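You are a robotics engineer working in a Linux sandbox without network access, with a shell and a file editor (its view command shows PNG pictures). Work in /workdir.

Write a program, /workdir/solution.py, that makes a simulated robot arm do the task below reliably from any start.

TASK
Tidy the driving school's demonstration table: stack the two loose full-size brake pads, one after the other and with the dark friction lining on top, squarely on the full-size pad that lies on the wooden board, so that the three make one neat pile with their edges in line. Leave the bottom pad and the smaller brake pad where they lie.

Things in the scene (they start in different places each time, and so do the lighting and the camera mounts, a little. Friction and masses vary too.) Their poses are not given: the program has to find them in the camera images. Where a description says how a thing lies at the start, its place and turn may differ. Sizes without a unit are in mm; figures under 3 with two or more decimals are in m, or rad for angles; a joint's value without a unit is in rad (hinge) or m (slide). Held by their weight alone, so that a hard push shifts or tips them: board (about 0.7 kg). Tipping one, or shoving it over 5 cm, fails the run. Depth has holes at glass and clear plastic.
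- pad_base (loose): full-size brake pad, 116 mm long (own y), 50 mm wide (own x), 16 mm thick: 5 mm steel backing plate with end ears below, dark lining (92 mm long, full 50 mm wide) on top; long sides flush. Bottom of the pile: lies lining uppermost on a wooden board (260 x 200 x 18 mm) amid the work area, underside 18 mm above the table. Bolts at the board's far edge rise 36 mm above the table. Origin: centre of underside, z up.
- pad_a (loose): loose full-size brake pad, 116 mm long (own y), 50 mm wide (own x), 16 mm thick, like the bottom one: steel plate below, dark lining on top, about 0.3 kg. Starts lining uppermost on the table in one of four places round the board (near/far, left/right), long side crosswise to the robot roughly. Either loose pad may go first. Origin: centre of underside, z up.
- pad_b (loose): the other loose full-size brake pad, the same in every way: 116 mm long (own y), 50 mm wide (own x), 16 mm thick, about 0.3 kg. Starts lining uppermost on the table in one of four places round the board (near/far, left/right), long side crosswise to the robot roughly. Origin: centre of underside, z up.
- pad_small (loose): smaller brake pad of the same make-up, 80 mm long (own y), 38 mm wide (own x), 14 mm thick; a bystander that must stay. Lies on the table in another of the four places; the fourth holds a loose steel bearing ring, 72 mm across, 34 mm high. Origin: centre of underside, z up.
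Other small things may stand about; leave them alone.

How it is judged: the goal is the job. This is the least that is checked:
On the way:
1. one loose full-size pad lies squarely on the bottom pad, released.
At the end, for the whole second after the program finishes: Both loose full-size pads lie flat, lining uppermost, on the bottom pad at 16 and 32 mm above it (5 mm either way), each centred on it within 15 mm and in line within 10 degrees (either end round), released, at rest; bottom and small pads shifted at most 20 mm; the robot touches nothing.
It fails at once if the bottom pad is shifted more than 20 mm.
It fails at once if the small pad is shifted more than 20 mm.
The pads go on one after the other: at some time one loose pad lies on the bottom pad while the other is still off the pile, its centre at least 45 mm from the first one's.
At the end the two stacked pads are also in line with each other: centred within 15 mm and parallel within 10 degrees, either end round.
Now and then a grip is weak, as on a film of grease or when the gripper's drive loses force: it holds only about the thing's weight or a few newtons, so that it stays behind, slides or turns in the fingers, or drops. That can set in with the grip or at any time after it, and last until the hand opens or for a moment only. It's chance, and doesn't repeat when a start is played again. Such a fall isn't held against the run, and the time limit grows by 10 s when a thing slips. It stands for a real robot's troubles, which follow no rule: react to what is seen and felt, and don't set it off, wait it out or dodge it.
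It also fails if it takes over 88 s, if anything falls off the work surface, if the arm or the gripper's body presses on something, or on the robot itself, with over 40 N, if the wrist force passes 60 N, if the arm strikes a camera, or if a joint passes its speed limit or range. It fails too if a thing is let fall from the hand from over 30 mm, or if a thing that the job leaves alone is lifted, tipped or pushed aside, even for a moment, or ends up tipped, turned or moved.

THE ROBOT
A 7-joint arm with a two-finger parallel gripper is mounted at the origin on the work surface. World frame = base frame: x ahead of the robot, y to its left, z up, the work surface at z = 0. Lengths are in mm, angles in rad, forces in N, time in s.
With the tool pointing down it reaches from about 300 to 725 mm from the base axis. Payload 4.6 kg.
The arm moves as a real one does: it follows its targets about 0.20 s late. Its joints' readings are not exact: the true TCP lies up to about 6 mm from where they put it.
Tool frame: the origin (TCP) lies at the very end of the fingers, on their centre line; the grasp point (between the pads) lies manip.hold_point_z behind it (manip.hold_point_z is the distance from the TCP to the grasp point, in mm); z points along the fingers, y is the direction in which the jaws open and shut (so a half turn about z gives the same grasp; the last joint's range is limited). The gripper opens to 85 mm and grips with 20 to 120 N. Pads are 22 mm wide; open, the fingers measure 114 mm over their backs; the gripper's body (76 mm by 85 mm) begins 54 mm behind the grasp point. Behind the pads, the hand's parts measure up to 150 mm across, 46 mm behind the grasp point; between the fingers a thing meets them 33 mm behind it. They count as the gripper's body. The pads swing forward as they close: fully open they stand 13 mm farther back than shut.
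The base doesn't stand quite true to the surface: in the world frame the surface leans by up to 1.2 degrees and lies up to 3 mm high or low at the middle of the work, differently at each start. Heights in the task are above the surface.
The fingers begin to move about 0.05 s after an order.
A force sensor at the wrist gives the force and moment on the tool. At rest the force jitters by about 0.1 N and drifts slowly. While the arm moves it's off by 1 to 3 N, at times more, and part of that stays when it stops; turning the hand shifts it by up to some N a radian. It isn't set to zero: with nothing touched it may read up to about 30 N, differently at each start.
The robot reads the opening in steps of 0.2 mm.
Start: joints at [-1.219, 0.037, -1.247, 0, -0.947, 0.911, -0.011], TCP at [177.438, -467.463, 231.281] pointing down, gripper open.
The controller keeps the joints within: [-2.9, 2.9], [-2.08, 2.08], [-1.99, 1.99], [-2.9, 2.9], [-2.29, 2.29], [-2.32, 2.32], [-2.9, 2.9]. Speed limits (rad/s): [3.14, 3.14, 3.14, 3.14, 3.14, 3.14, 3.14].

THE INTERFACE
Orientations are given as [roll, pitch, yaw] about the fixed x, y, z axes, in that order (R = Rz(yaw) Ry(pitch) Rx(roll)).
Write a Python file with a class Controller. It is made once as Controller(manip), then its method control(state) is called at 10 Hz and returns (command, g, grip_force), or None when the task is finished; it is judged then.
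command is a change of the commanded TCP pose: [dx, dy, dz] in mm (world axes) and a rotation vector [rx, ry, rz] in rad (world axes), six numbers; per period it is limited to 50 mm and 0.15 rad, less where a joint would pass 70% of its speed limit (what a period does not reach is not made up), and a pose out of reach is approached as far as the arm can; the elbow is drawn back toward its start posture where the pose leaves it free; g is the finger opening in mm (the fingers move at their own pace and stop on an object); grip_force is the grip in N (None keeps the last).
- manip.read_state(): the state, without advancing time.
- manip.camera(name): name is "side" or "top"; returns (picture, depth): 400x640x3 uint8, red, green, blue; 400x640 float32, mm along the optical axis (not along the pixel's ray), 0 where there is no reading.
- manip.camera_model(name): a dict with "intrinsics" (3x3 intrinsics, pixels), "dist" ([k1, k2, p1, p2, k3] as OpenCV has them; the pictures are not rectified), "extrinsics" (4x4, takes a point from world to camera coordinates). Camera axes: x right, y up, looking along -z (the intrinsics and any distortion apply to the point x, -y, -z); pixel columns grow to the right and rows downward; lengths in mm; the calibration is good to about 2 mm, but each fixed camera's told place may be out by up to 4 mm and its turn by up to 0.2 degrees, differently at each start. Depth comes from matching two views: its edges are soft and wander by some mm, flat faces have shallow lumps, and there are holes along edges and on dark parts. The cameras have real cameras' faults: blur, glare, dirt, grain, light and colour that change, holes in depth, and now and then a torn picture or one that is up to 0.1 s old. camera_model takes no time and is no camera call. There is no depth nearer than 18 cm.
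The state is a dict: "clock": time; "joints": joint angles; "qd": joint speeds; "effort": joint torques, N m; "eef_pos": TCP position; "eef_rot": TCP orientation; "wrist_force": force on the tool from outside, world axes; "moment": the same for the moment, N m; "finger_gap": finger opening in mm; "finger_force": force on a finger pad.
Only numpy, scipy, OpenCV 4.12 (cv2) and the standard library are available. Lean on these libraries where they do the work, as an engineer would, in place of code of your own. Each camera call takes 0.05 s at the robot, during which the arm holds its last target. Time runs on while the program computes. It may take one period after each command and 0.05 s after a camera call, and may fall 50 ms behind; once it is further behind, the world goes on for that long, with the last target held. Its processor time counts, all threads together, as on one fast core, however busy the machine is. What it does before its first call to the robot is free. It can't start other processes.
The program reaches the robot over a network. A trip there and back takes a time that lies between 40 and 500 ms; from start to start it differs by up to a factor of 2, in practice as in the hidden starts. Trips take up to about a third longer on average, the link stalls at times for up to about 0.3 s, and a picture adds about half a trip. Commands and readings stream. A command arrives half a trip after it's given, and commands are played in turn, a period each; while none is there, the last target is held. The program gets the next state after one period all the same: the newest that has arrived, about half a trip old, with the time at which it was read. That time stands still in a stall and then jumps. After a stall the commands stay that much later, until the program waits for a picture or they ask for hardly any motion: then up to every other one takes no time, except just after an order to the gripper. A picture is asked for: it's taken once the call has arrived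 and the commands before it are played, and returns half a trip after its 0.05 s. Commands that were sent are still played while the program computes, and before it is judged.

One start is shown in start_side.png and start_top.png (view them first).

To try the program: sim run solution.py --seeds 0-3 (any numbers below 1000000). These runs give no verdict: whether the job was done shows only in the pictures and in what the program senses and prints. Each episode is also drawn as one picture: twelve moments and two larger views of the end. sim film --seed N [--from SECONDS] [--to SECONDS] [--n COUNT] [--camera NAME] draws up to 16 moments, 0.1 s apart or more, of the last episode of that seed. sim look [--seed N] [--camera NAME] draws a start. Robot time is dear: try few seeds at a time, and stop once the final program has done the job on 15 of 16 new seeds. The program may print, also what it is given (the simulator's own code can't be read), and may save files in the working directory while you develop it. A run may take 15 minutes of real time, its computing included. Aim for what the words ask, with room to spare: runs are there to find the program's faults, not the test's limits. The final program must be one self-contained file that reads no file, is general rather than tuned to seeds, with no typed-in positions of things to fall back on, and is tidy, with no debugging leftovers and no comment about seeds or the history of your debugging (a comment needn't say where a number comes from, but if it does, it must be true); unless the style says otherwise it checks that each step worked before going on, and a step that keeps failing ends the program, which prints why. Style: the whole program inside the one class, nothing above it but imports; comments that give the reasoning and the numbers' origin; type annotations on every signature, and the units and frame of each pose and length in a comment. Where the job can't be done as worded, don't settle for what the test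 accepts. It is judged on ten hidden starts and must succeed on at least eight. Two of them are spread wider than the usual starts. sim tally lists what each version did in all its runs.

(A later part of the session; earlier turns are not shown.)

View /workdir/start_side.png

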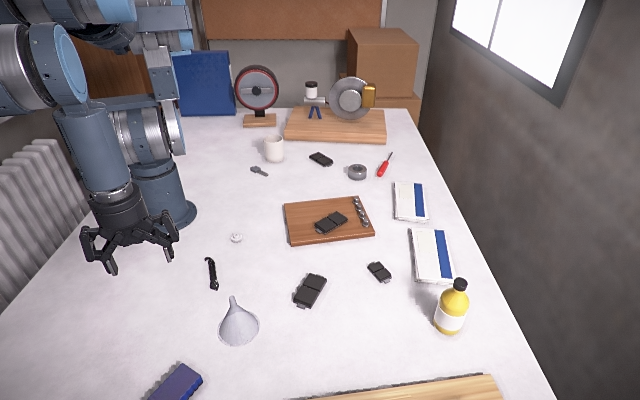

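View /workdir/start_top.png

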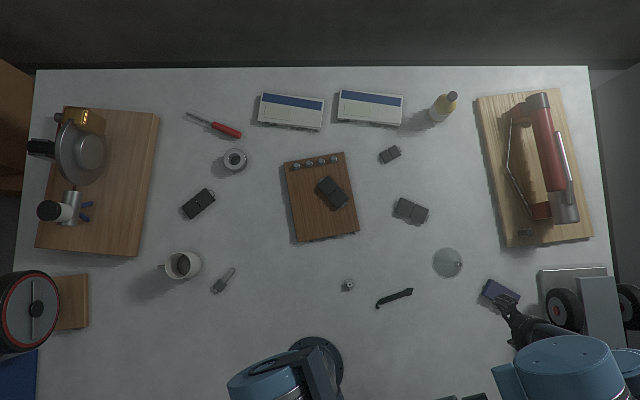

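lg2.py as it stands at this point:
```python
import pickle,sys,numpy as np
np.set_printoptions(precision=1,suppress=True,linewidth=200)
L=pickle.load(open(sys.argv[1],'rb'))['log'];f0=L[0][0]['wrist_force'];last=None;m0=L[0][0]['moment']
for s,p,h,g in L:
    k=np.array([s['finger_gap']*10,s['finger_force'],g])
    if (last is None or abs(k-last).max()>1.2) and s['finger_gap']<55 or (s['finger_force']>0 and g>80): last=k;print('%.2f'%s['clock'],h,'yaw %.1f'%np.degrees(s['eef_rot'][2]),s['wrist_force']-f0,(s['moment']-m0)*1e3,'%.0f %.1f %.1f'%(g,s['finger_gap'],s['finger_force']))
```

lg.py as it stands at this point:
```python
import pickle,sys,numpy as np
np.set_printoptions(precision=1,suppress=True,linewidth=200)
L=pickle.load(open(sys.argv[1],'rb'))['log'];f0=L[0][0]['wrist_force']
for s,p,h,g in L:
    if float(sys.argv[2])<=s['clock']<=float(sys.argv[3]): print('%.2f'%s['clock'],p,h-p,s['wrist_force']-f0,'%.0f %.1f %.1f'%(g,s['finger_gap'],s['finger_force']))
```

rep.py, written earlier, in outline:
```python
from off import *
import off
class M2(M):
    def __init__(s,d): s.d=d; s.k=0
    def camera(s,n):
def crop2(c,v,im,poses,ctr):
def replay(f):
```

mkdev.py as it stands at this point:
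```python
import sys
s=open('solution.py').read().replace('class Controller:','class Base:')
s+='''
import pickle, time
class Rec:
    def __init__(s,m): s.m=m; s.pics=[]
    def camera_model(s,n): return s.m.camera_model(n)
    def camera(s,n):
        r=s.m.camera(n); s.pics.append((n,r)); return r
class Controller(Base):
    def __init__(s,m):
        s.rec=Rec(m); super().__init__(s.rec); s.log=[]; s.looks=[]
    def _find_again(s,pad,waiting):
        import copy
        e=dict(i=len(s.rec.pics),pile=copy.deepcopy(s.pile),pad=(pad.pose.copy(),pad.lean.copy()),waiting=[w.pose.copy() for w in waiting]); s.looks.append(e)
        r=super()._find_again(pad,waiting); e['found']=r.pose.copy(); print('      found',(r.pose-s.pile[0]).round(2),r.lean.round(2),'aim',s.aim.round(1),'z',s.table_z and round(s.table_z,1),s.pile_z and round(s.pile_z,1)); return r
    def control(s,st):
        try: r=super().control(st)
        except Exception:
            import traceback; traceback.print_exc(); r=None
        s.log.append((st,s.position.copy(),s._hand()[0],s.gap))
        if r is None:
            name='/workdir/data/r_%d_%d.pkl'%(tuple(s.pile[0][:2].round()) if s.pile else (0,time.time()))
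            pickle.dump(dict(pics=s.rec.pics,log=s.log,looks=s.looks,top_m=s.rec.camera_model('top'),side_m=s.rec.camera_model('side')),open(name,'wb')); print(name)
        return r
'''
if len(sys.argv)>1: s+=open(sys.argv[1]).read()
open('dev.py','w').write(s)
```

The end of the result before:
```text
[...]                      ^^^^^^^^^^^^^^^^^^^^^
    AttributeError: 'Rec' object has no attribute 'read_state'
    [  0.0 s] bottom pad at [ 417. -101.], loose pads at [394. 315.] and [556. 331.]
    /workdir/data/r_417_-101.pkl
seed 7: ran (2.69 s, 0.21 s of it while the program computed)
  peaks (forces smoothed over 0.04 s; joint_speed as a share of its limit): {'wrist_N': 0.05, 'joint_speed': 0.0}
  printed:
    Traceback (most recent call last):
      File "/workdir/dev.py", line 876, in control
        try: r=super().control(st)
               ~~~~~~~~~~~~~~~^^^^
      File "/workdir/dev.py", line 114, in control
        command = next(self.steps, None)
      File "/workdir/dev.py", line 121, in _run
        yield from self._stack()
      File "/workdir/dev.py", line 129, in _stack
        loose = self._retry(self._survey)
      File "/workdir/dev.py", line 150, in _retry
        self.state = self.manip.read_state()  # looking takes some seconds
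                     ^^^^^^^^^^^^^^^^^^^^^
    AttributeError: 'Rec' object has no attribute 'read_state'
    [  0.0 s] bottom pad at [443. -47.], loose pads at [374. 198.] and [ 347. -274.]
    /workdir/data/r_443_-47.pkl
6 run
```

```bash
cd /workdir; sed -i 's/^    def camera_model(s,n): return s.m.camera_model(n)/&\n    def read_state(s): return s.m.read_state()/' mkdev.py; python3 mkdev.py; wc -l solution.py; sim run dev.py --seeds 2-7
```

```text
860 solution.py
seed 2: ran (73.47 s, 0.53 s of it while the program computed)
  peaks (forces smoothed over 0.04 s; joint_speed as a share of its limit): {'wrist_N': 28.4, 'joint_speed': 0.47}
  printed:
    [  0.0 s] bottom pad at [520.  13.], loose pads at [604. 274.] and [ 431. -150.]
          found [ 9.15  0.02 16.   -0.02] [0. 0. 0.] aim [0. 0.] z -2.3 -2.3
    [ 23.7 s] layer 1: 9.2 mm and 1.2 deg off the bottom pad
          found [ 2.6e-01 -2.6e-01  1.6e+01  1.0e-02] [0. 0. 0.] aim [-5.5 -2.4] z -2.3 -1.6
    [ 37.0 s] layer 1: 0.4 mm and 0.4 deg off the bottom pad
          found [ 3.33e+00 -3.01e+00  3.20e+01 -1.00e-02] [0. 0. 0.] aim [-5.5 -2.4] z -4.4 -2.5
    [ 58.9 s] layer 2: 4.5 mm and 0.6 deg off the bottom pad
          found [-5.4e-01 -6.6e-01  3.2e+01 -2.0e-02] [0. 0. 0.] aim [-8.5 -0.4] z -4.4 -2.0
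    [ 72.0 s] layer 2: 0.9 mm and 1.3 deg off the bottom pad
    [ 72.0 s] done: three pads in one pile
    /workdir/data/r_520_13.pkl
seed 3: ran (55.27 s, 0.45 s of it while the program computed)
  peaks (forces smoothed over 0.04 s; joint_speed as a share of its limit): {'wrist_N': 28.11, 'joint_speed': 0.38}
  printed:
    [  0.0 s] bottom pad at [462. -62.], loose pads at [511. 161.] and [562. 349.]
          found [ 3.34 -2.11 16.   -0.02] [0. 0. 0.] aim [0. 0.] z -4.7 0.8
    [ 21.2 s] layer 1: 3.9 mm and 1.4 deg off the bottom pad
          found [-7.3e-01 -5.5e-01  1.6e+01  1.0e-02] [0. 0. 0.] aim [-3.2  1.4] z -4.7 1.7
    [ 32.7 s] layer 1: 0.9 mm and 0.5 deg off the bottom pad
    [ 50.0 s] the pad went down to the pile's height without a firm touch
          found [ 1.58e+00 -1.66e+00  3.20e+01 -1.00e-02] [0. 0. 0.] aim [-3.  2.] z -4.9 1.7
    [ 53.9 s] layer 2: 2.3 mm and 0.5 deg off the bottom pad
    [ 53.9 s] done: three pads in one pile
    /workdir/data/r_462_-62.pkl
seed 4: ran (76.86 s, 0.41 s of it while the program computed)
  peaks (forces smoothed over 0.04 s; joint_speed as a share of its limit): {'wrist_N': 28.25, 'joint_speed': 0.28}
  printed:
    [  0.0 s] bottom pad at [400. 127.], loose pads at [ 558. -182.] and [ 365. -247.]
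          found [-3.9e-01  3.9e+00  1.6e+01  1.0e-02] [0. 0. 0.] aim [0. 0.] z -0.1 1.2
    [ 24.1 s] layer 1: 3.9 mm and 0.4 deg off the bottom pad
          found [ 6.0e-02 -2.7e-01  1.6e+01 -1.0e-02] [0. 0. 0.] aim [-0.6 -0.3] z -0.1 1.9
    [ 39.0 s] layer 1: 0.3 mm and 0.7 deg off the bottom pad
          found [-1.20e+00  3.69e+00  3.20e+01  1.00e-02] [0. 0. 0.] aim [-0.6 -0.2] z 0.5 1.0
    [ 60.8 s] layer 2: 3.9 mm and 0.5 deg off the bottom pad
          found [-1.2e-01  1.0e-02  3.2e+01 -1.0e-02] [0. 0. 0.] aim [ 0.9 -3.7] z 0.5 1.9
    [ 75.5 s] layer 2: 0.1 mm and 0.7 deg off the bottom pad
    [ 75.5 s] done: three pads in one pile
    /workdir/data/r_400_127.pkl
seed 5: ran (61.72 s, 0.36 s of it while the program computed)
  peaks (forces smoothed over 0.04 s; joint_speed as a share of its limit): {'wrist_N': 24.59, 'joint_speed': 0.28}
  printed:
    [  0.0 s] bottom pad at [591.   3.], loose pads at [499. 359.] and [ 558. -312.]
          found [3.66e+00 2.61e+00 1.60e+01 1.00e-02] [0. 0. 0.] aim [0. 0.] z -3.7 -3.0
    [ 24.4 s] layer 1: 4.5 mm and 0.6 deg off the bottom pad
          found [-6.0e-02 -8.0e-02  1.6e+01 -1.0e-02] [0. 0. 0.] aim [-2.4  0.5] z -3.7 -2.0
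    [ 38.1 s] layer 1: 0.1 mm and 0.5 deg off the bottom pad
          found [-0.6  -0.49 32.   -0.  ] [0. 0. 0.] aim [-2.4  0.5] z -4.1 -3.0
    [ 60.4 s] layer 2: 0.8 mm and 0.1 deg off the bottom pad
    [ 60.4 s] done: three pads in one pile
    /workdir/data/r_591_3.pkl
seed 6: ran (67.17 s, 0.38 s of it while the program computed)
  peaks (forces smoothed over 0.04 s; joint_speed as a share of its limit): {'wrist_N': 23.22, 'joint_speed': 0.29}
  printed:
    [  0.0 s] bottom pad at [ 417. -101.], loose pads at [394. 315.] and [556. 331.]
          found [ 3.45 -4.75 16.   -0.  ] [0. 0. 0.] aim [0. 0.] z 0.6 0.9
    [ 22.3 s] layer 1: 5.9 mm and 0.3 deg off the bottom pad
          found [-0.85 -0.49 16.    0.03] [0. 0. 0.] aim [-1.9 -0.5] z 0.6 1.7
    [ 33.7 s] layer 1: 1.0 mm and 1.7 deg off the bottom pad
          found [ 2.25e+00 -4.64e+00  3.20e+01  1.00e-02] [0. 0. 0.] aim [-1.2 -0.3] z -0.5 0.7
    [ 54.4 s] layer 2: 5.2 mm and 0.5 deg off the bottom pad
          found [ 4.4e-01 -5.2e-01  3.2e+01 -1.0e-02] [0. 0. 0.] aim [-1.8 -0.3] z -0.5 1.6
    [ 65.8 s] layer 2: 0.7 mm and 0.3 deg off the bottom pad
    [ 65.8 s] done: three pads in one pile
    /workdir/data/r_417_-101.pkl
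seed 7: ran (78.93 s, 0.33 s of it while the program computed)
  peaks (forces smoothed over 0.04 s; joint_speed as a share of its limit): {'wrist_N': 30.85, 'joint_speed': 0.3}
  printed:
    [  0.0 s] bottom pad at [443. -47.], loose pads at [374. 198.] and [ 347. -274.]
          found [ 3.05  2.32 16.   -0.  ] [0. 0. 0.] aim [0. 0.] z -0.3 0.1
    [ 21.1 s] layer 1: 3.8 mm and 0.1 deg off the bottom pad
          found [-0.27 -0.6  16.   -0.  ] [0. 0. 0.] aim [-1.7  0.4] z -0.3 1.0
    [ 33.5 s] layer 1: 0.7 mm and 0.0 deg off the bottom pad
          found [-1.98e+00 -2.97e+00  3.20e+01  1.00e-02] [0. 0. 0.] aim [-1.7  0.4] z -0.4 0.1
    [ 52.3 s] layer 2: 3.6 mm and 0.7 deg off the bottom pad
          found [-3.03  5.14 32.   -0.12] [0. 0. 0.] aim [-0.   2.4] z -0.4 0.7
    [ 65.1 s] layer 2: 6.0 mm and 6.9 deg off the bottom pad
          found [ 0.   -0.42 32.    0.09] [0. 0. 0.] aim [-0.   2.4] z -0.4 1.6
    [ 77.6 s] layer 2: 0.4 mm and 4.9 deg off the bottom pad
    [ 77.6 s] giving up: layer 2 is not square and there is no time to set it again
    /workdir/data/r_443_-47.pkl
seed 2 drawn, picture: /workdir/pics/film_21_2.png
seed 3 drawn, picture: /workdir/pics/film_21_3.png
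seed 4 drawn, picture: /workdir/pics/film_21_4.png
seed 5 drawn, picture: /workdir/pics/film_21_5.png
seed 6 drawn, picture: /workdir/pics/film_21_6.png
seed 7 drawn, picture: /workdir/pics/film_21_7.png
6 run
```

```bash
cd /workdir; python3 rep.py data/r_443_-47.pkl data/r_417_-101.pkl data/r_400_127.pkl; python3 lg2.py data/r_443_-47.pkl;  python3 lg.py data/r_462_-62.pkl 45 51
```

View /workdir/data/a.png

```text
[  0.0 s] bottom pad at [443. -47.], loose pads at [374. 198.] and [ 347. -274.]
    [ 3.05  2.32 16.   -0.07] [0. 0. 0.] cpu 0.92
    [-0.27 -0.6  16.   -0.  ] [0. 0. 0.] cpu 0.85
    [-1.98 -2.97 32.    0.72] [0. 0. 0.] cpu 0.91
    [-3.03  5.14 32.   -6.93] [0. 0. 0.] cpu 0.92
    [ 0.   -0.42 32.    4.88] [0. 0. 0.] cpu 0.93
[  0.0 s] bottom pad at [ 417. -101.], loose pads at [394. 315.] and [556. 331.]
    [ 3.45 -4.75 16.   -0.25] [0. 0. 0.] cpu 0.99
    [-0.85 -0.49 16.    1.69] [0. 0. 0.] cpu 0.78
    [ 2.25 -4.64 32.    0.54] [0. 0. 0.] cpu 0.95
    [ 0.44 -0.52 32.   -0.3 ] [0. 0. 0.] cpu 0.70
[  0.0 s] bottom pad at [400. 127.], loose pads at [ 558. -182.] and [ 365. -247.]
    [-0.39  3.9  16.    0.41] [0. 0. 0.] cpu 0.91
    [ 0.06 -0.27 16.   -0.69] [0. 0. 0.] cpu 0.92
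    [-1.2   3.69 32.    0.45] [0. 0. 0.] cpu 0.92
    [-0.12  0.01 32.   -0.66] [0. 0. 0.] cpu 0.96
8.62 [ 347.3 -273.8  -13.6] yaw 74.6 [-1.2 -0.2  0.3] [ 12.   63.5 168.3] 84 83.9 0.0
8.71 [ 347.3 -273.8  -13.7] yaw 74.6 [-3.1  1.  13.1] [437.1 948.3 157.2] 84 83.9 6.5
8.81 [ 347.3 -273.8  -13.8] yaw 74.6 [-4.7  2.3 22.4] [ 817.9 1632.3  120. ] 84 83.9 11.2
8.91 [ 347.3 -273.8  -13.8] yaw 74.6 [-6.4  3.5 30.7] [1157.1 2259.3   93.5] 84 84.1 15.3
9.02 [ 347.3 -273.8  -13.8] yaw 74.6 [-6.6  4.4 23.7] [1181.3 1989.2   65.5] 84 84.1 11.8
10.01 [ 347.4 -273.6   -0.9] yaw 74.6 [-1.2 -0.1 -0. ] [ 23.5  60.6 174.4] 40 53.6 0.0
10.11 [ 347.5 -273.8   -0.6] yaw 74.6 [-0.9 -0.3 -2.5] [ -6.8  42.1 165.4] 40 49.2 31.8
16.61 [443.  -46.8  33.2] yaw 60.0 [-3.2  0.2 10.8] [-67.5 437.7 128.1] 65 49.2 33.3
25.69 [444.  -44.1  34.7] yaw 59.9 [-1.1 -0.3  0.3] [ 26.8  60.7 118.9] 40 52.5 0.0
25.77 [444.3 -44.1  34.8] yaw 59.9 [-4.5 -0.5 19.4] [145.4 826.4 132.7] 40 49.2 28.1
26.29 [444.4 -44.1  35. ] yaw 59.9 [-1.  -0.3 -0.6] [ 32.5  33.4 111.4] 40 49.1 31.1
29.18 [441.1 -46.5  34.9] yaw 60.0 [-2.7 -0.2  7.3] [106.7 479.4 133.6] 40 49.1 32.5
29.28 [441.4 -46.5  34.9] yaw 60.0 [-4.1 -0.1 14.8] [213.8 750.5 131.3] 65 49.1 33.3
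29.48 [441.6 -46.6  34.8] yaw 60.0 [-1.7  0.   0.5] [ 29.2  99.7 113.2] 65 51.5 0.0
40.11 [372.6 197.8 -13.5] yaw 91.5 [-2.4 -1.2  8.9] [-73.6 647.7 254.3] 84 83.9 4.3
40.22 [372.6 197.8 -13.6] yaw 91.5 [-3.6 -1.7 20. ] [-198.5 1384.3  280.2] 84 83.9 9.9
40.31 [372.6 197.9 -13.7] yaw 91.5 [-5.2 -2.7 28.5] [-315.1 1982.5  313.8] 84 83.9 14.3
40.41 [372.6 197.9 -13.7] yaw 91.5 [-5.1 -3.3 26.7] [-437.9 1900.7  349.4] 84 83.9 13.3
41.41 [372.5 198.   -1. ] yaw 91.5 [-1.2 -0.5 -0.2] [ -4.9  57.  230.2] 40 53.6 0.0
41.52 [372.6 198.1  -0.7] yaw 91.5 [-1.5 -0.7 -2.4] [-21.   88.8 230.8] 40 49.2 31.8
48.10 [441.4 -46.4  49. ] yaw 60.0 [-3.8  0.1 14. ] [169.1 690.1 128.2] 65 49.2 33.5
48.31 [441.5 -46.4  48.9] yaw 60.0 [-2.1 -0.1  0.1] [ 13.4 100.8 120.3] 65 51.7 0.0
57.12 [440.9 -47.3  50.8] yaw 60.7 [-4.1 -0.  16.2] [114.4 650.8 139.9] 40 49.2 28.8
57.62 [441.  -47.3  50.9] yaw 60.7 [-0.9  0.  -3.2] [ 12.5  41.  120.4] 40 49.1 31.6
60.52 [442.7 -44.3  50.9] yaw 60.0 [-2.2 -0.1  3.1] [ 49.8 269.9 112.3] 65 49.1 32.3
60.73 [443.3 -44.4  50.8] yaw 60.0 [-4.4  0.  17.7] [172.8 778.7 125.5] 65 49.1 34.0
60.93 [443.4 -44.4  50.7] yaw 60.0 [-1.7 -0.4 -0. ] [ 15.3  95.7 125.3] 65 51.5 0.0
69.47 [439.8 -39.2  51.3] yaw 53.1 [ 0.4 -1.1  1.2] [-159.4 -162.1  102. ] 40 53.6 0.5
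69.58 [440.  -39.2  51.5] yaw 53.1 [-4.5 -0.5 21.3] [104.3 658.9  88. ] 40 50.0 26.6
70.07 [440.2 -39.2  51.7] yaw 53.1 [ 0.2 -0.5  5.2] [ -16.4 -163.1   94.4] 40 49.9 29.3
70.17 [439.5 -39.1  52.2] yaw 53.1 [-1.1 -0.4 -3.4] [25.3 65.3 96.7] 40 49.9 30.8
73.17 [442.9 -44.5  51.7] yaw 60.0 [-3.1 -0.1  8.5] [123.3 445.1 118.6] 66 49.9 31.7
45.08 [459.1 -59.7  69.1] [1.7 6.9 0.3] [-0.2 -0.3 -2. ] 40 49.2 32.2
45.19 [459.1 -59.7  69.1] [0.6 2.5 0.2] [ 0.   0.2 -2.4] 40 49.2 32.2
45.29 [459.1 -59.7  68.1] [0.1 1.1 1.1] [-0.1  0.  -2.3] 40 49.2 32.2
45.38 [459.1 -59.7  67.1] [-0.2  0.5  2. ] [-0.2  0.2 -2.3] 40 49.2 32.2
45.49 [459.1 -59.7  66.1] [-0.1  0.2  3. ] [-0.2  0.5 -2.3] 40 49.2 32.2
45.60 [459.1 -59.7  65.1] [0.2 0.1 3.8] [-0.4  0.3 -2.2] 40 49.2 32.2
45.69 [459.1 -59.7  64.9] [0.1 0.  3.6] [-0.2  0.3 -2.2] 40 49.2 32.2
45.80 [459.1 -59.7  64.2] [-0.  -0.   3.6] [ 0.1  0.3 -2.2] 40 49.2 32.2
45.89 [459.1 -59.7  63.2] [-0.3 -0.   3.6] [-0.4  0.3 -2.1] 40 49.2 32.2
46.00 [459.1 -59.7  62.2] [-0.2 -0.   3.6] [-0.   0.3 -2.1] 40 49.2 32.2
46.09 [459.1 -59.7  61.6] [-0.1 -0.1  3.6] [-0.6  0.7 -2.6] 40 49.2 32.2
46.19 [459.1 -59.7  60.8] [-0.1 -0.1  3.6] [-0.2  0.3 -2.4] 40 49.2 32.2
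46.28 [459.1 -59.7  60. ] [-0.1 -0.1  3.6] [-0.2  0.2 -2.3] 40 49.2 32.2
46.39 [459.1 -59.7  59.1] [-0.  -0.1  3.6] [-0.4  0.5 -2.2] 40 49.2 32.2
46.50 [459.1 -59.7  58.2] [-0.  -0.1  3.6] [ 0.   0.2 -2.4] 40 49.2 32.2
46.60 [459.1 -59.7  57.5] [-0.  -0.1  3.6] [-0.1  0.1 -2.5] 40 49.2 32.2
46.70 [459.1 -59.7  56.6] [-0.  -0.1  3.6] [-0.3  0.3 -1.9] 40 49.2 32.2
46.79 [459.1 -59.7  55.8] [ 0.  -0.1  3.6] [-0.4  0.4 -2. ] 40 49.2 32.2
46.89 [459.1 -59.7  55. ] [-0.  -0.1  3.6] [ 0.1  0.3 -2.2] 40 49.2 32.2
46.99 [459.1 -59.7  54.6] [-0.  -0.1  3.1] [-0.4  0.1 -2. ] 40 49.2 32.2
47.08 [459.1 -59.7  54.6] [-0.  -0.1  2.4] [-0.2  0.1 -2.3] 40 49.2 32.2
47.20 [459.1 -59.7  54.3] [ 0.  -0.1  1.8] [ 0.2  0.3 -2.4] 40 49.2 32.2
47.29 [459.1 -59.7  53.8] [-0.  -0.1  1.7] [-0.2  0.2 -2.4] 40 49.2 32.2
47.39 [459.1 -59.7  53.3] [-0.  -0.1  1.7] [-0.3  0.2 -2.5] 40 49.2 32.2
47.48 [459.1 -59.7  52.9] [-0.  -0.2  1.8] [-0.1  0.1 -2.2] 40 49.2 32.2
47.58 [459.1 -59.7  52.6] [ 0.  -0.1  1.8] [-0.4  0.4 -2.4] 40 49.2 32.2
47.70 [459.1 -59.7  52.1] [-0.  -0.2  1.8] [-0.1  0.3 -2.1] 40 49.2 32.2
47.80 [459.1 -59.7  51.7] [ 0.  -0.1  1.8] [-0.1 -0.  -2.5] 40 49.2 32.2
47.89 [459.1 -59.7  51.3] [-0.  -0.1  1.8] [-0.   0.3 -2.3] 40 49.2 32.2
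48.00 [459.1 -59.7  50.9] [-0.  -0.2  1.8] [-0.1  0.1 -2.3] 40 49.2 32.2
48.10 [459.1 -59.7  50.5] [-0.  -0.2  1.8] [-0.4  0.2 -2.3] 40 49.2 32.2
48.17 [459.1 -59.7  50.2] [-0.  -0.2  1.8] [-0.3  0.3 -2.2] 40 49.2 32.2
48.30 [459.1 -59.7  49.7] [-0.  -0.2  1.8] [ 0.   0.2 -2.3] 40 49.2 32.2
48.40 [459.1 -59.7  49.3] [-0.  -0.2  1.8] [-0.3  0.5 -2.3] 40 49.2 32.2
48.49 [459.1 -59.7  48.9] [-0.  -0.2  1.8] [-0.   0.4 -2.3] 40 49.2 32.2
48.60 [459.1 -59.7  48.5] [-0.  -0.2  1.8] [-0.3  0.5 -2.1] 40 49.2 32.2
48.70 [459.1 -59.7  48. ] [-0.  -0.2  1.8] [-0.2  0.5 -2.4] 40 49.2 32.2
48.77 [459.1 -59.7  47.7] [-0.  -0.2  1.8] [-0.2  0.3 -2.4] 40 49.2 32.2
48.88 [459.1 -59.7  47.3] [ 0.  -0.1  1.8] [-0.3  0.6 -2.2] 40 49.2 32.2
48.98 [459.1 -59.7  46.9] [-0.  -0.1  1.8] [-0.   0.2 -2. ] 40 49.2 32.2
49.08 [459.1 -59.7  46.5] [ 0.  -0.1  1.8] [-0.3  0.3 -2.2] 40 49.2 32.2
49.19 [459.1 -59.7  46.1] [ 0.  -0.1  1.8] [ 0.2  0.3 -2.2] 40 49.2 32.2
49.30 [459.1 -59.7  45.6] [-0.  -0.1  1.8] [-0.   0.2 -2.1] 40 49.2 32.2
49.40 [459.1 -59.7  45.2] [ 0.  -0.1  1.8] [-0.2  0.2 -2.1] 40 49.2 32.2
49.49 [459.1 -59.7  44.9] [-0.  -0.1  1.8] [-0.2  0.3 -2.1] 40 49.2 32.2
49.58 [459.1 -59.7  44.5] [ 0.  -0.1  1.8] [-0.1  0.1 -2.2] 40 49.2 32.2
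49.68 [459.1 -59.7  44.1] [ 0.  -0.1  1.7] [-0.3  0.2 -2.2] 40 49.2 32.2
49.78 [459.1 -59.7  44.1] [ 0.  -0.1  1.3] [-0.3 -0.1 -2.3] 40 49.2 32.2
49.89 [459.1 -59.7  44.1] [ 0.  -0.1  0.9] [-0.2 -0.2 -1.2] 40 49.2 32.4
49.99 [459.1 -59.7  44.1] [ 0.1 -0.1  0.7] [-0.5 -0.3  1.3] 65 49.2 32.7
50.10 [459.1 -59.7  44.1] [ 0.2 -0.1  0.6] [-2.   0.3  7.2] 65 49.2 33.3
50.17 [459.1 -59.7  44.1] [ 0.3 -0.1  0.6] [-2.3  0.3  8. ] 65 49.2 33.3
50.29 [459.1 -59.7  44.1] [ 0.2 -0.1  0.1] [-0.4  0.3  0.2] 65 62.3 0.0
50.37 [459.1 -59.7  54.1] [ 0.1 -0.1 -9.9] [-0.3  0.4  0.2] 65 65.2 0.0
50.48 [459.1 -59.7  74.1] [  0.1  -0.1 -30. ] [-0.4  0.3  0.4] 65 65.2 0.0
50.60 [459.1 -59.7 104.1] [  0.1  -0.1 -60. ] [-0.2  0.2  0.3] 65 65.2 0.0
50.69 [459.1 -59.7 144.1] [  0.   -0.1 -98.9] [-0.2  0.3 -0.9] 65 65.2 0.0
50.79 [459.  -61.  182.9] [  -0.2    1.3 -129.1] [ 0.1  0.1 -1. ] 65 65.2 0.0
50.88 [457.6 -72.1 211.6] [   1.5   12.5 -143.9] [-0.8 -0.1 -1. ] 65 65.2 0.0
51.00 [454.3 -93.1 230.4] [   5.7   33.5 -129.7] [-1.2  1.  -1.4] 65 65.2 0.0
```

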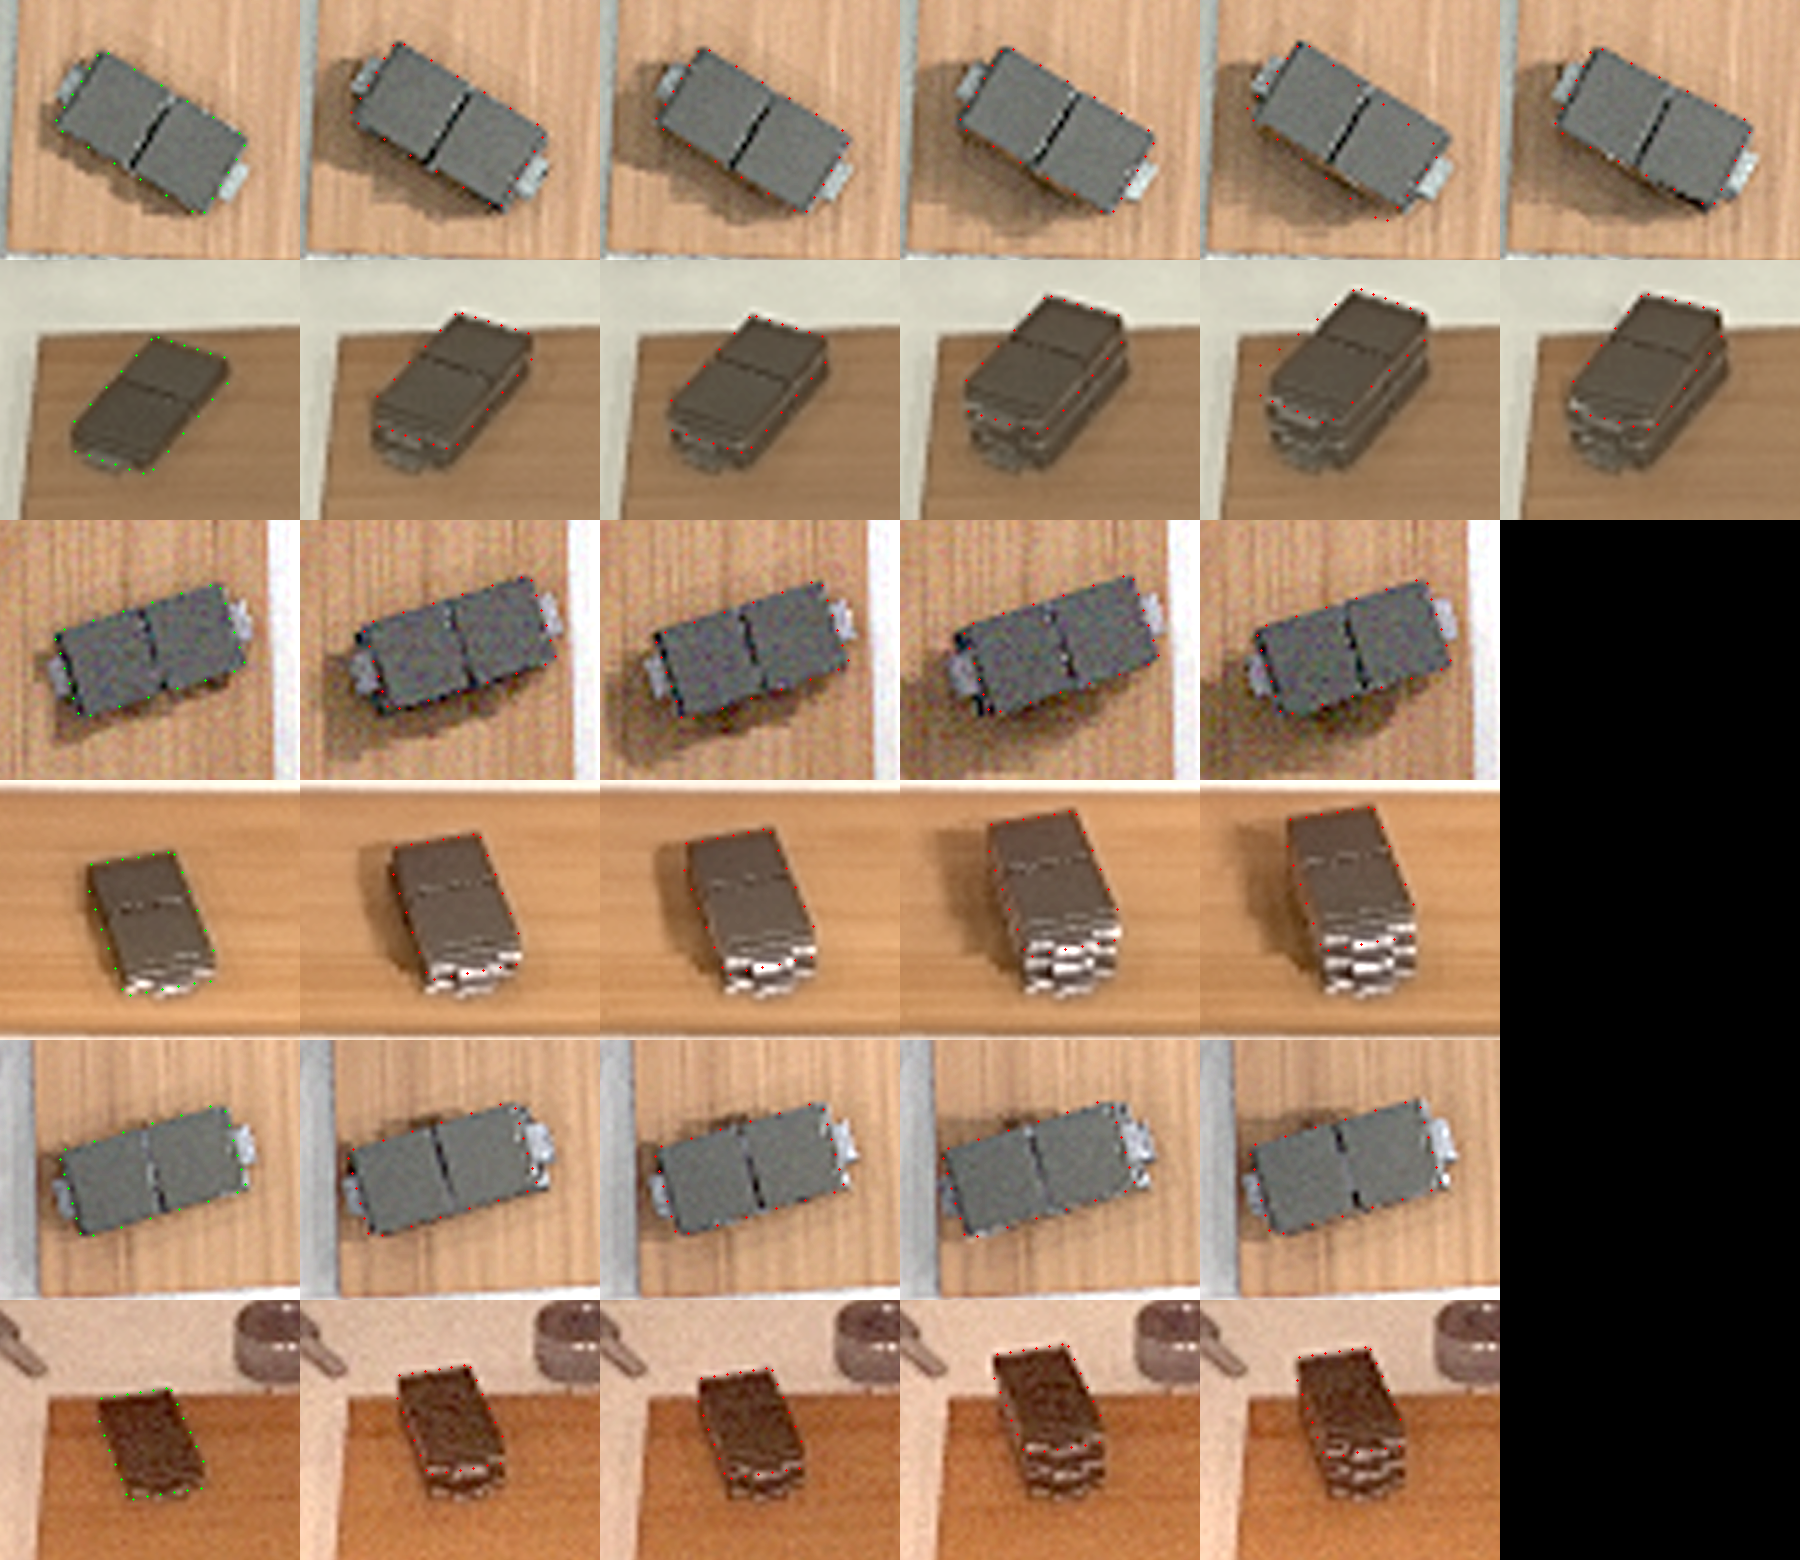

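```bash
cd /workdir; python3 lg2.py data/r_462_-62.pkl | head -20; cat > prof.py <<'E'
from rep import *
import glob
d=pickle.load(open('data/r_443_-47.pkl','rb')); m=M2(d); c=C(m); c.state={'clock':0}; c._survey()
e=d['looks'][3]; m.k=e['i']; c.pile=e['pile']; o=c._search
def S(mt,p,r,t):
    q=o(mt,p,r,t); print('search',p-c.pile[0],q[0]-c.pile[0],q[1]); return q
c._search=S; c._find_again(C.Pad(*e['pad']),[]); S(c._match_on_pile,c.pile[0]+[0,0,32,0],9,.2)
rows=[]
for f in sorted(glob.glob('data/r_*.pkl')):
    d=pickle.load(open(f,'rb')); m=M2(d); c=C(m); c.state={'clock':0}; c._say=lambda t:0; L=c._survey()
    for p in [c.pile[0]]+[l.pose for l in L]:
        p=p.copy()
        if np.sin(p[3])<0: p[3]+=np.pi
        row=[]
        for v in c.views:
          l,w=np.meshgrid(np.arange(-70,70.1,.25),np.r_[np.arange(-22,-15),np.arange(16,23)]); A=c._axes(p[3])
          P=np.dstack([p[:2]+l[...,None]*A[0]+w[...,None]*A[1],l*0+p[2]+16])
          pr=cv2.remap(v.shade,c._project(v,P),None,cv2.INTER_LINEAR).mean(0); pr=(pr-pr.min())/np.ptp(pr)
          im=np.full((40,561,3),255,np.uint8)
          for x in(-46,0,46): cv2.line(im,(280+4*x,0),(280+4*x,40),(0,0,255))
          cv2.polylines(im,[np.c_[np.arange(561),38-36*pr].astype(np.int32)],0,(0,0,0)); cv2.putText(im,'%d %d z%d %.2f'%(p[0],p[1],p[2],c._parallax(v,p[:3])@A[0]),(110,14),0,.45,(255,0,0)); row.append(im)
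        rows.append((p[1],np.hstack(row)))
cv2.imwrite('data/a.png',np.vstack([r[1] for r in sorted(rows,key=lambda r:r[0])]))
E
python3 prof.py
```

View /workdir/data/a.png

```text
10.47 [511.1 160.6 -17.9] yaw -83.6 [-2.5 -0.7 10. ] [-156.6  808.5   11.1] 84 83.9 5.1
10.54 [511.1 160.6 -18. ] yaw -83.6 [-3.4 -0.8 14.9] [-229.  1193.9   27.1] 84 83.9 7.3
10.68 [511.1 160.6 -18. ] yaw -83.6 [-5.8 -1.6 24.2] [-396.3 2018.7   45.8] 84 84.1 12.2
10.78 [511.2 160.6 -18.1] yaw -83.6 [-6.8 -1.9 27.4] [-457.3 2318.    40.7] 84 84.1 13.8
10.84 [511.2 160.6 -18. ] yaw -83.6 [-6.5 -1.9 24.1] [-472.1 2186.3   52.1] 84 84.1 12.3
11.94 [511.  160.5  -5.2] yaw -83.6 [-0.2  0.1 -0.1] [-10.   -8.5  -0.4] 40 53.6 0.0
12.07 [511.2 160.5  -4.9] yaw -83.6 [ 0.2 -0.  -2.9] [ -4.8 -25.7 -10.1] 40 49.2 32.1
14.46 [471.8 -21.   52.1] yaw -48.1 [-0.2  0.8 -2.4] [-54.7  15.4 -10.9] 40 49.2 28.8
14.57 [467.4 -39.8  52. ] yaw -44.4 [-0.3 -1.  -2.8] [-68.3  18.3 -11.6] 40 48.9 34.6
17.27 [462.4 -61.9  33.3] yaw -40.1 [-0.3 -1.5  6. ] [-80.5 423.6  58.6] 65 48.9 35.5
25.23 [462.3 -62.5  35.4] yaw -41.5 [-0.2  0.2 -0.1] [-12.3   2.5 -13. ] 40 54.9 0.0
25.32 [462.5 -62.5  35.6] yaw -41.5 [-5.1 -0.4 21.8] [-164.   791.8  -15.9] 40 49.1 27.4
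25.81 [462.6 -62.5  35.7] yaw -41.5 [-2.   0.2  8.9] [-37.  321.1   4.9] 40 48.9 29.4
25.89 [462.4 -62.5  35.9] yaw -41.5 [-0.2  0.4 -2.6] [-16.4 -20.  -18.4] 40 48.7 31.4
28.82 [459.2 -60.4  35.7] yaw -40.1 [-3.3  1.  10.8] [105.7 502.   -9.1] 65 48.7 32.7
39.99 [559.3 350.9 -18.1] yaw -60.7 [-1.5 -0.6  9.1] [-328.6  550.7   -9.1] 84 83.9 4.4
40.07 [559.2 350.9 -18.1] yaw -60.7 [-2.5 -1.1 14.1] [-514.5  867.5    4.2] 84 83.9 6.9
40.17 [559.2 350.9 -18.2] yaw -60.7 [-3.6 -1.7 21.3] [-788.3 1332.7    5.9] 84 84.1 10.6
40.30 [559.2 350.9 -18.1] yaw -60.7 [-0.8  0.1 11.8] [-278.5  497.9  -10.6] 84 83.9 5.7
41.40 [559.2 350.7  -5.1] yaw -60.7 [-0.6  0.1 -3. ] [-31.8  35.9  -6.9] 40 49.2 32.3
[  0.0 s] bottom pad at [443. -47.], loose pads at [374. 198.] and [ 347. -274.]
search [ 2.57 -0.16 32.    0.  ] [-3.03  5.14 32.   -0.12] 100.04925593821653
search [ 0.  0. 32.  0.] [-3.    5.   32.   -0.12] 100.05849604430895
```

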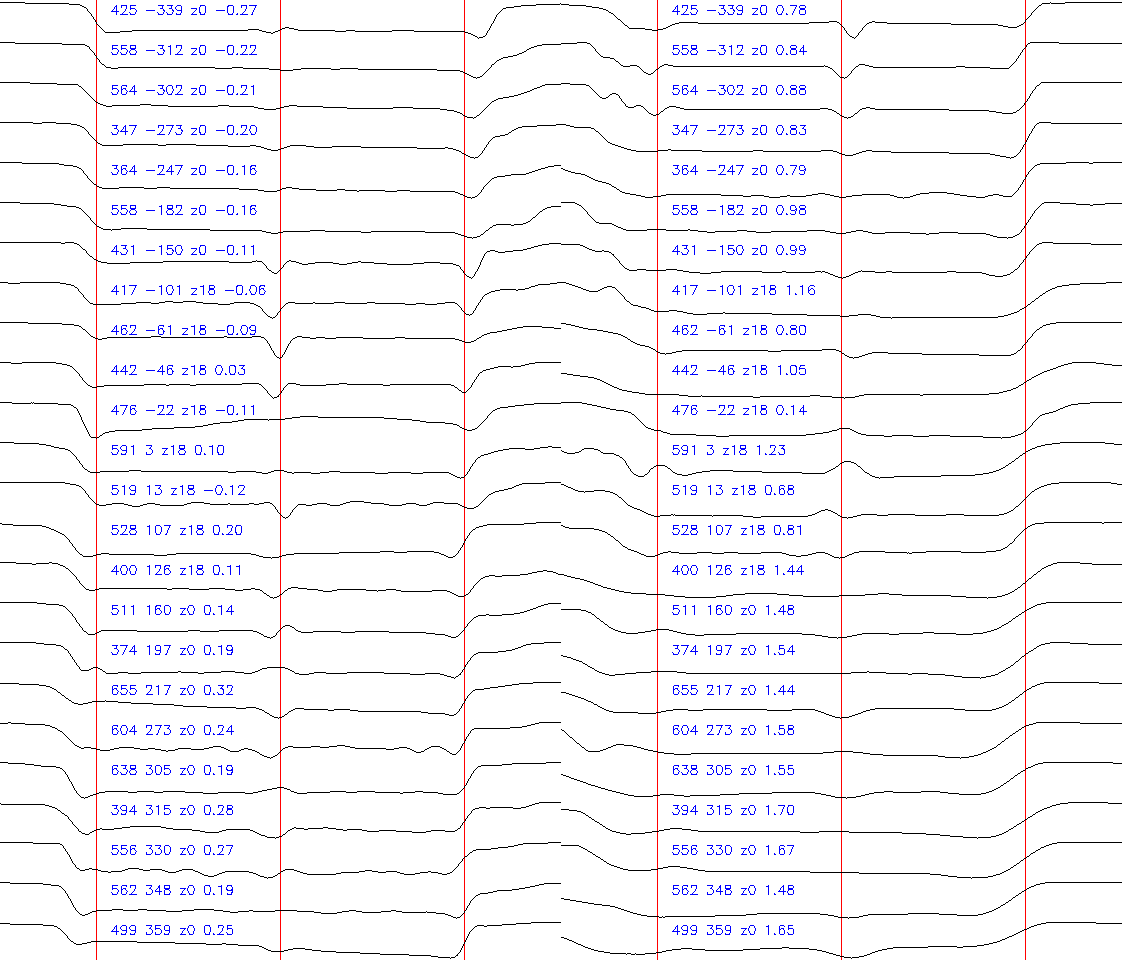

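```bash
cd /workdir; cat > brk.py <<'E'
from rep import *
d=pickle.load(open('data/r_443_-47.pkl','rb')); m=M2(d); c=C(m); c.state={'clock':0}; c._survey()
e=d['looks'][3]; m.k=e['i']; c.pile=e['pile']; c._capture(); print([v.nudge for v in c.views])
for q in ([-3,5,32,-.12],[0,0,32,0],[0,1,32,-.02],[1,1,32,0]):
    poses=(c.pile[0]+q)[None]; print(q,c._match_on_pile(poses,20))
    for view in c.views:
        pads=[poses+view.nudge]+[(l+view.nudge)[None] for l in c.pile]; print('  w',c._side_weights(view,c.pile[0]))
        for pad in pads:
            pts,con=c._edges(view,pad,c.FULL,20); sh=np.prod([c._shows(view,pts,o) for o in pads if o is not pad],0)
            print('     ',sh.sum(-1)[0],((sh*con).sum(-1)/np.maximum(sh.sum(-1),.1))[0])
E
python3 brk.py
cat > reg.py <<'E'
from rep import *
import glob
A=[];b=[];G=[]
for f in sorted(glob.glob('data/r_*.pkl')):
    d=pickle.load(open(f,'rb')); m=M2(d); c=C(m); c.state={'clock':0}; c._say=lambda t:0
    L=d['log']; ev=[(L[i][2],L[i][0]['eef_rot'][2]) for i in range(1,len(L)) if (L[i][3]==40)!=(L[i-1][3]==40)]
    for k,e in enumerate(d['looks']):
        if 2*k+1>=len(ev) or 'found' not in e: break
        (p,yp),(q,yq)=ev[2*k],ev[2*k+1]; pad=e['pad'][0]; up,uq=c._axes(yp)[0],c._axes(yq)
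        if pad[2]>0 or e['found'][2]<30: continue
        y=e['found'][:2]-q[:2]+uq[0]*((p[:2]-pad[:2])@up)
        def J(p,yaw): return np.c_[np.eye(2),c._axes(np.arctan2(p[1],p[0])).T]
        H=np.c_[J(q,yq)-np.outer(uq[0],up)@J(p,yp),uq[1]]
        print(f,p[:2],q[:2],'yaws',np.degrees([yp,yq]),'along/across',uq@y); A.append(H);b.append(y)
A=np.vstack(A);b=np.concatenate(b); print('rms',np.sqrt((b**2).mean()))
for cols in([0,1],[2],[2,3],[0,1,2,3],[2,3,4]):
    x=np.linalg.lstsq(A[:,cols],b,rcond=None)[0]; print(cols,x,np.sqrt(((b-A[:,cols]@x)**2).mean()))
E
python3 reg.py
```

```text
[  0.0 s] bottom pad at [443. -47.], loose pads at [374. 198.] and [ 347. -274.]
[array([ 0. , -0.3,  0. ,  0. ]), array([ 0.7, -0.3,  0. ,  0. ])]
[-3, 5, 32, -0.12] [100.05]
  w [27.58 54.31 27.69 54.74]
      [20.   15.62  2.91  4.24] [0.49 0.19 0.34 0.59]
      [0.07 3.26 4.36 0.  ] [-0.01 -0.1   0.52  0.  ]
      [ 0.    0.18 14.85 17.39] [0.   0.08 0.54 0.56]
  w [24.4  40.37  2.54  4.04]
      [20.   20.    4.32  0.02] [0.67 0.37 0.1  0.04]
      [ 0.  0. 20. 20.] [0.   0.   0.37 0.45]
      [0.   0.34 0.1  0.  ] [ 0.    0.2  -0.02  0.  ]
[0, 0, 32, 0] [95.74]
  w [27.58 54.31 27.69 54.74]
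      [20.    0.    3.83 20.  ] [0.27 0.   0.54 0.7 ]
      [ 0.06 17.97  2.02  0.  ] [-0.01 -0.19  0.52  0.  ]
      [ 0.    1.65 10.24  0.32] [ 0.   -0.11  0.54  0.55]
  w [24.4  40.37  2.54  4.04]
      [20.   20.    0.    0.18] [0.73 0.62 0.   0.26]
      [ 0.  0. 20. 20.] [0.   0.   0.37 0.45]
      [0.  0.  0.1 0. ] [ 0.    0.   -0.02  0.  ]
[0, 1, 32, -0.02] [97.81]
  w [27.58 54.31 27.69 54.74]
      [20.    0.36  0.42 19.08] [0.43 0.1  0.56 0.68]
      [ 0.11 17.23  3.47  0.  ] [-0.01 -0.2   0.52  0.  ]
      [ 0.    1.3  14.35  4.12] [ 0.   -0.12  0.54  0.57]
  w [24.4  40.37  2.54  4.04]
      [20.   20.    0.28  0.3 ] [ 0.74  0.61 -0.28  0.28]
      [ 0.  0. 20. 20.] [0.   0.   0.37 0.45]
      [0.  0.  0.1 0. ] [ 0.    0.   -0.02  0.  ]
[1, 1, 32, 0] [102.17]
  w [27.58 54.31 27.69 54.74]
      [20.  0.  0. 20.] [0.49 0.   0.   0.7 ]
      [ 0.11 17.97  4.21  0.  ] [-0.01 -0.19  0.52  0.  ]
      [ 0.    1.89 15.24  0.  ] [ 0.   -0.11  0.54  0.  ]
  w [24.4  40.37  2.54  4.04]
      [20.   20.    0.    0.65] [0.73 0.62 0.   0.33]
      [ 0.  0. 20. 20.] [0.   0.   0.37 0.45]
      [0.  0.  0.1 0. ] [ 0.    0.   -0.02  0.  ]
data/r_400_127.pkl [ 558.13 -182.69] [400.29 126.53] yaws [102.68 107.3 ] along/across [ 3.69 -0.53]
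data/r_400_127.pkl [ 364.03 -247.62] [399.52 126.18] yaws [ 68.59 107.3 ] along/across [ 3.35 -0.54]
data/r_417_-101.pkl [393.96 315.1 ] [ 417.56 -101.15] yaws [-77.67 -72.4 ] along/across [5.27 1.76]
data/r_417_-101.pkl [555.01 330.02] [ 416.45 -101.53] yaws [-77.3 -72.4] along/across [4.89 1.81]
data/r_443_-47.pkl [ 347.55 -273.58] [443.02 -46.8 ] yaws [74.64 60.  ] along/across [ 3.67 -1.02]
data/r_443_-47.pkl [372.62 198.03] [441.36 -46.36] yaws [91.55 60.  ] along/across [-2.68 -0.96]
data/r_462_-62.pkl [511.19 160.54] [462.43 -61.93] yaws [-83.61 -40.11] along/across [3.68 0.51]
data/r_462_-62.pkl [559.16 350.69] [459.19 -59.86] yaws [-60.72 -40.11] along/across [2.73 0.22]
data/r_476_-23.pkl [ 564.46 -302.81] [477.19 -22.83] yaws [81.72 -4.4 ] along/across [5.03 3.4 ]
data/r_476_-23.pkl [654.79 215.18] [476.48 -25.35] yaws [55.73 -4.98] along/across [-0.98  2.26]
data/r_520_13.pkl [ 431.54 -149.81] [520.05  13.27] yaws [-99.37 -33.71] along/across [7.09 4.93]
data/r_520_13.pkl [598.7  271.72] [514.3  10.9] yaws [-92.67 -33.7 ] along/across [10.14  4.33]
data/r_528_107.pkl [638.76 305.32] [528.47 106.78] yaws [105.41  32.99] along/across [1.14 1.92]
data/r_528_107.pkl [ 424.07 -341.56] [526.74 104.41] yaws [88.85 32.96] along/across [2.47 3.35]
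data/r_591_3.pkl [ 558.25 -312.37] [591.91   2.81] yaws [79.92 65.59] along/across [ 3.82 -1.71]
data/r_591_3.pkl [496.6  359.62] [589.39   3.31] yaws [107.63  65.59] along/across [ 1.08 -1.61]
rms 3.5802650626625256
[0, 1] [2.57 2.17] 2.890923291258053
[2] [3.26] 2.475650366256963
[2, 3] [3.29 2.25] 2.1189005140872545
[0, 1, 2, 3] [-2.45  1.71  5.14  0.55] 1.9234926846687956
[2, 3, 4] [3.35 1.7  0.59] 2.1028530140679584
```

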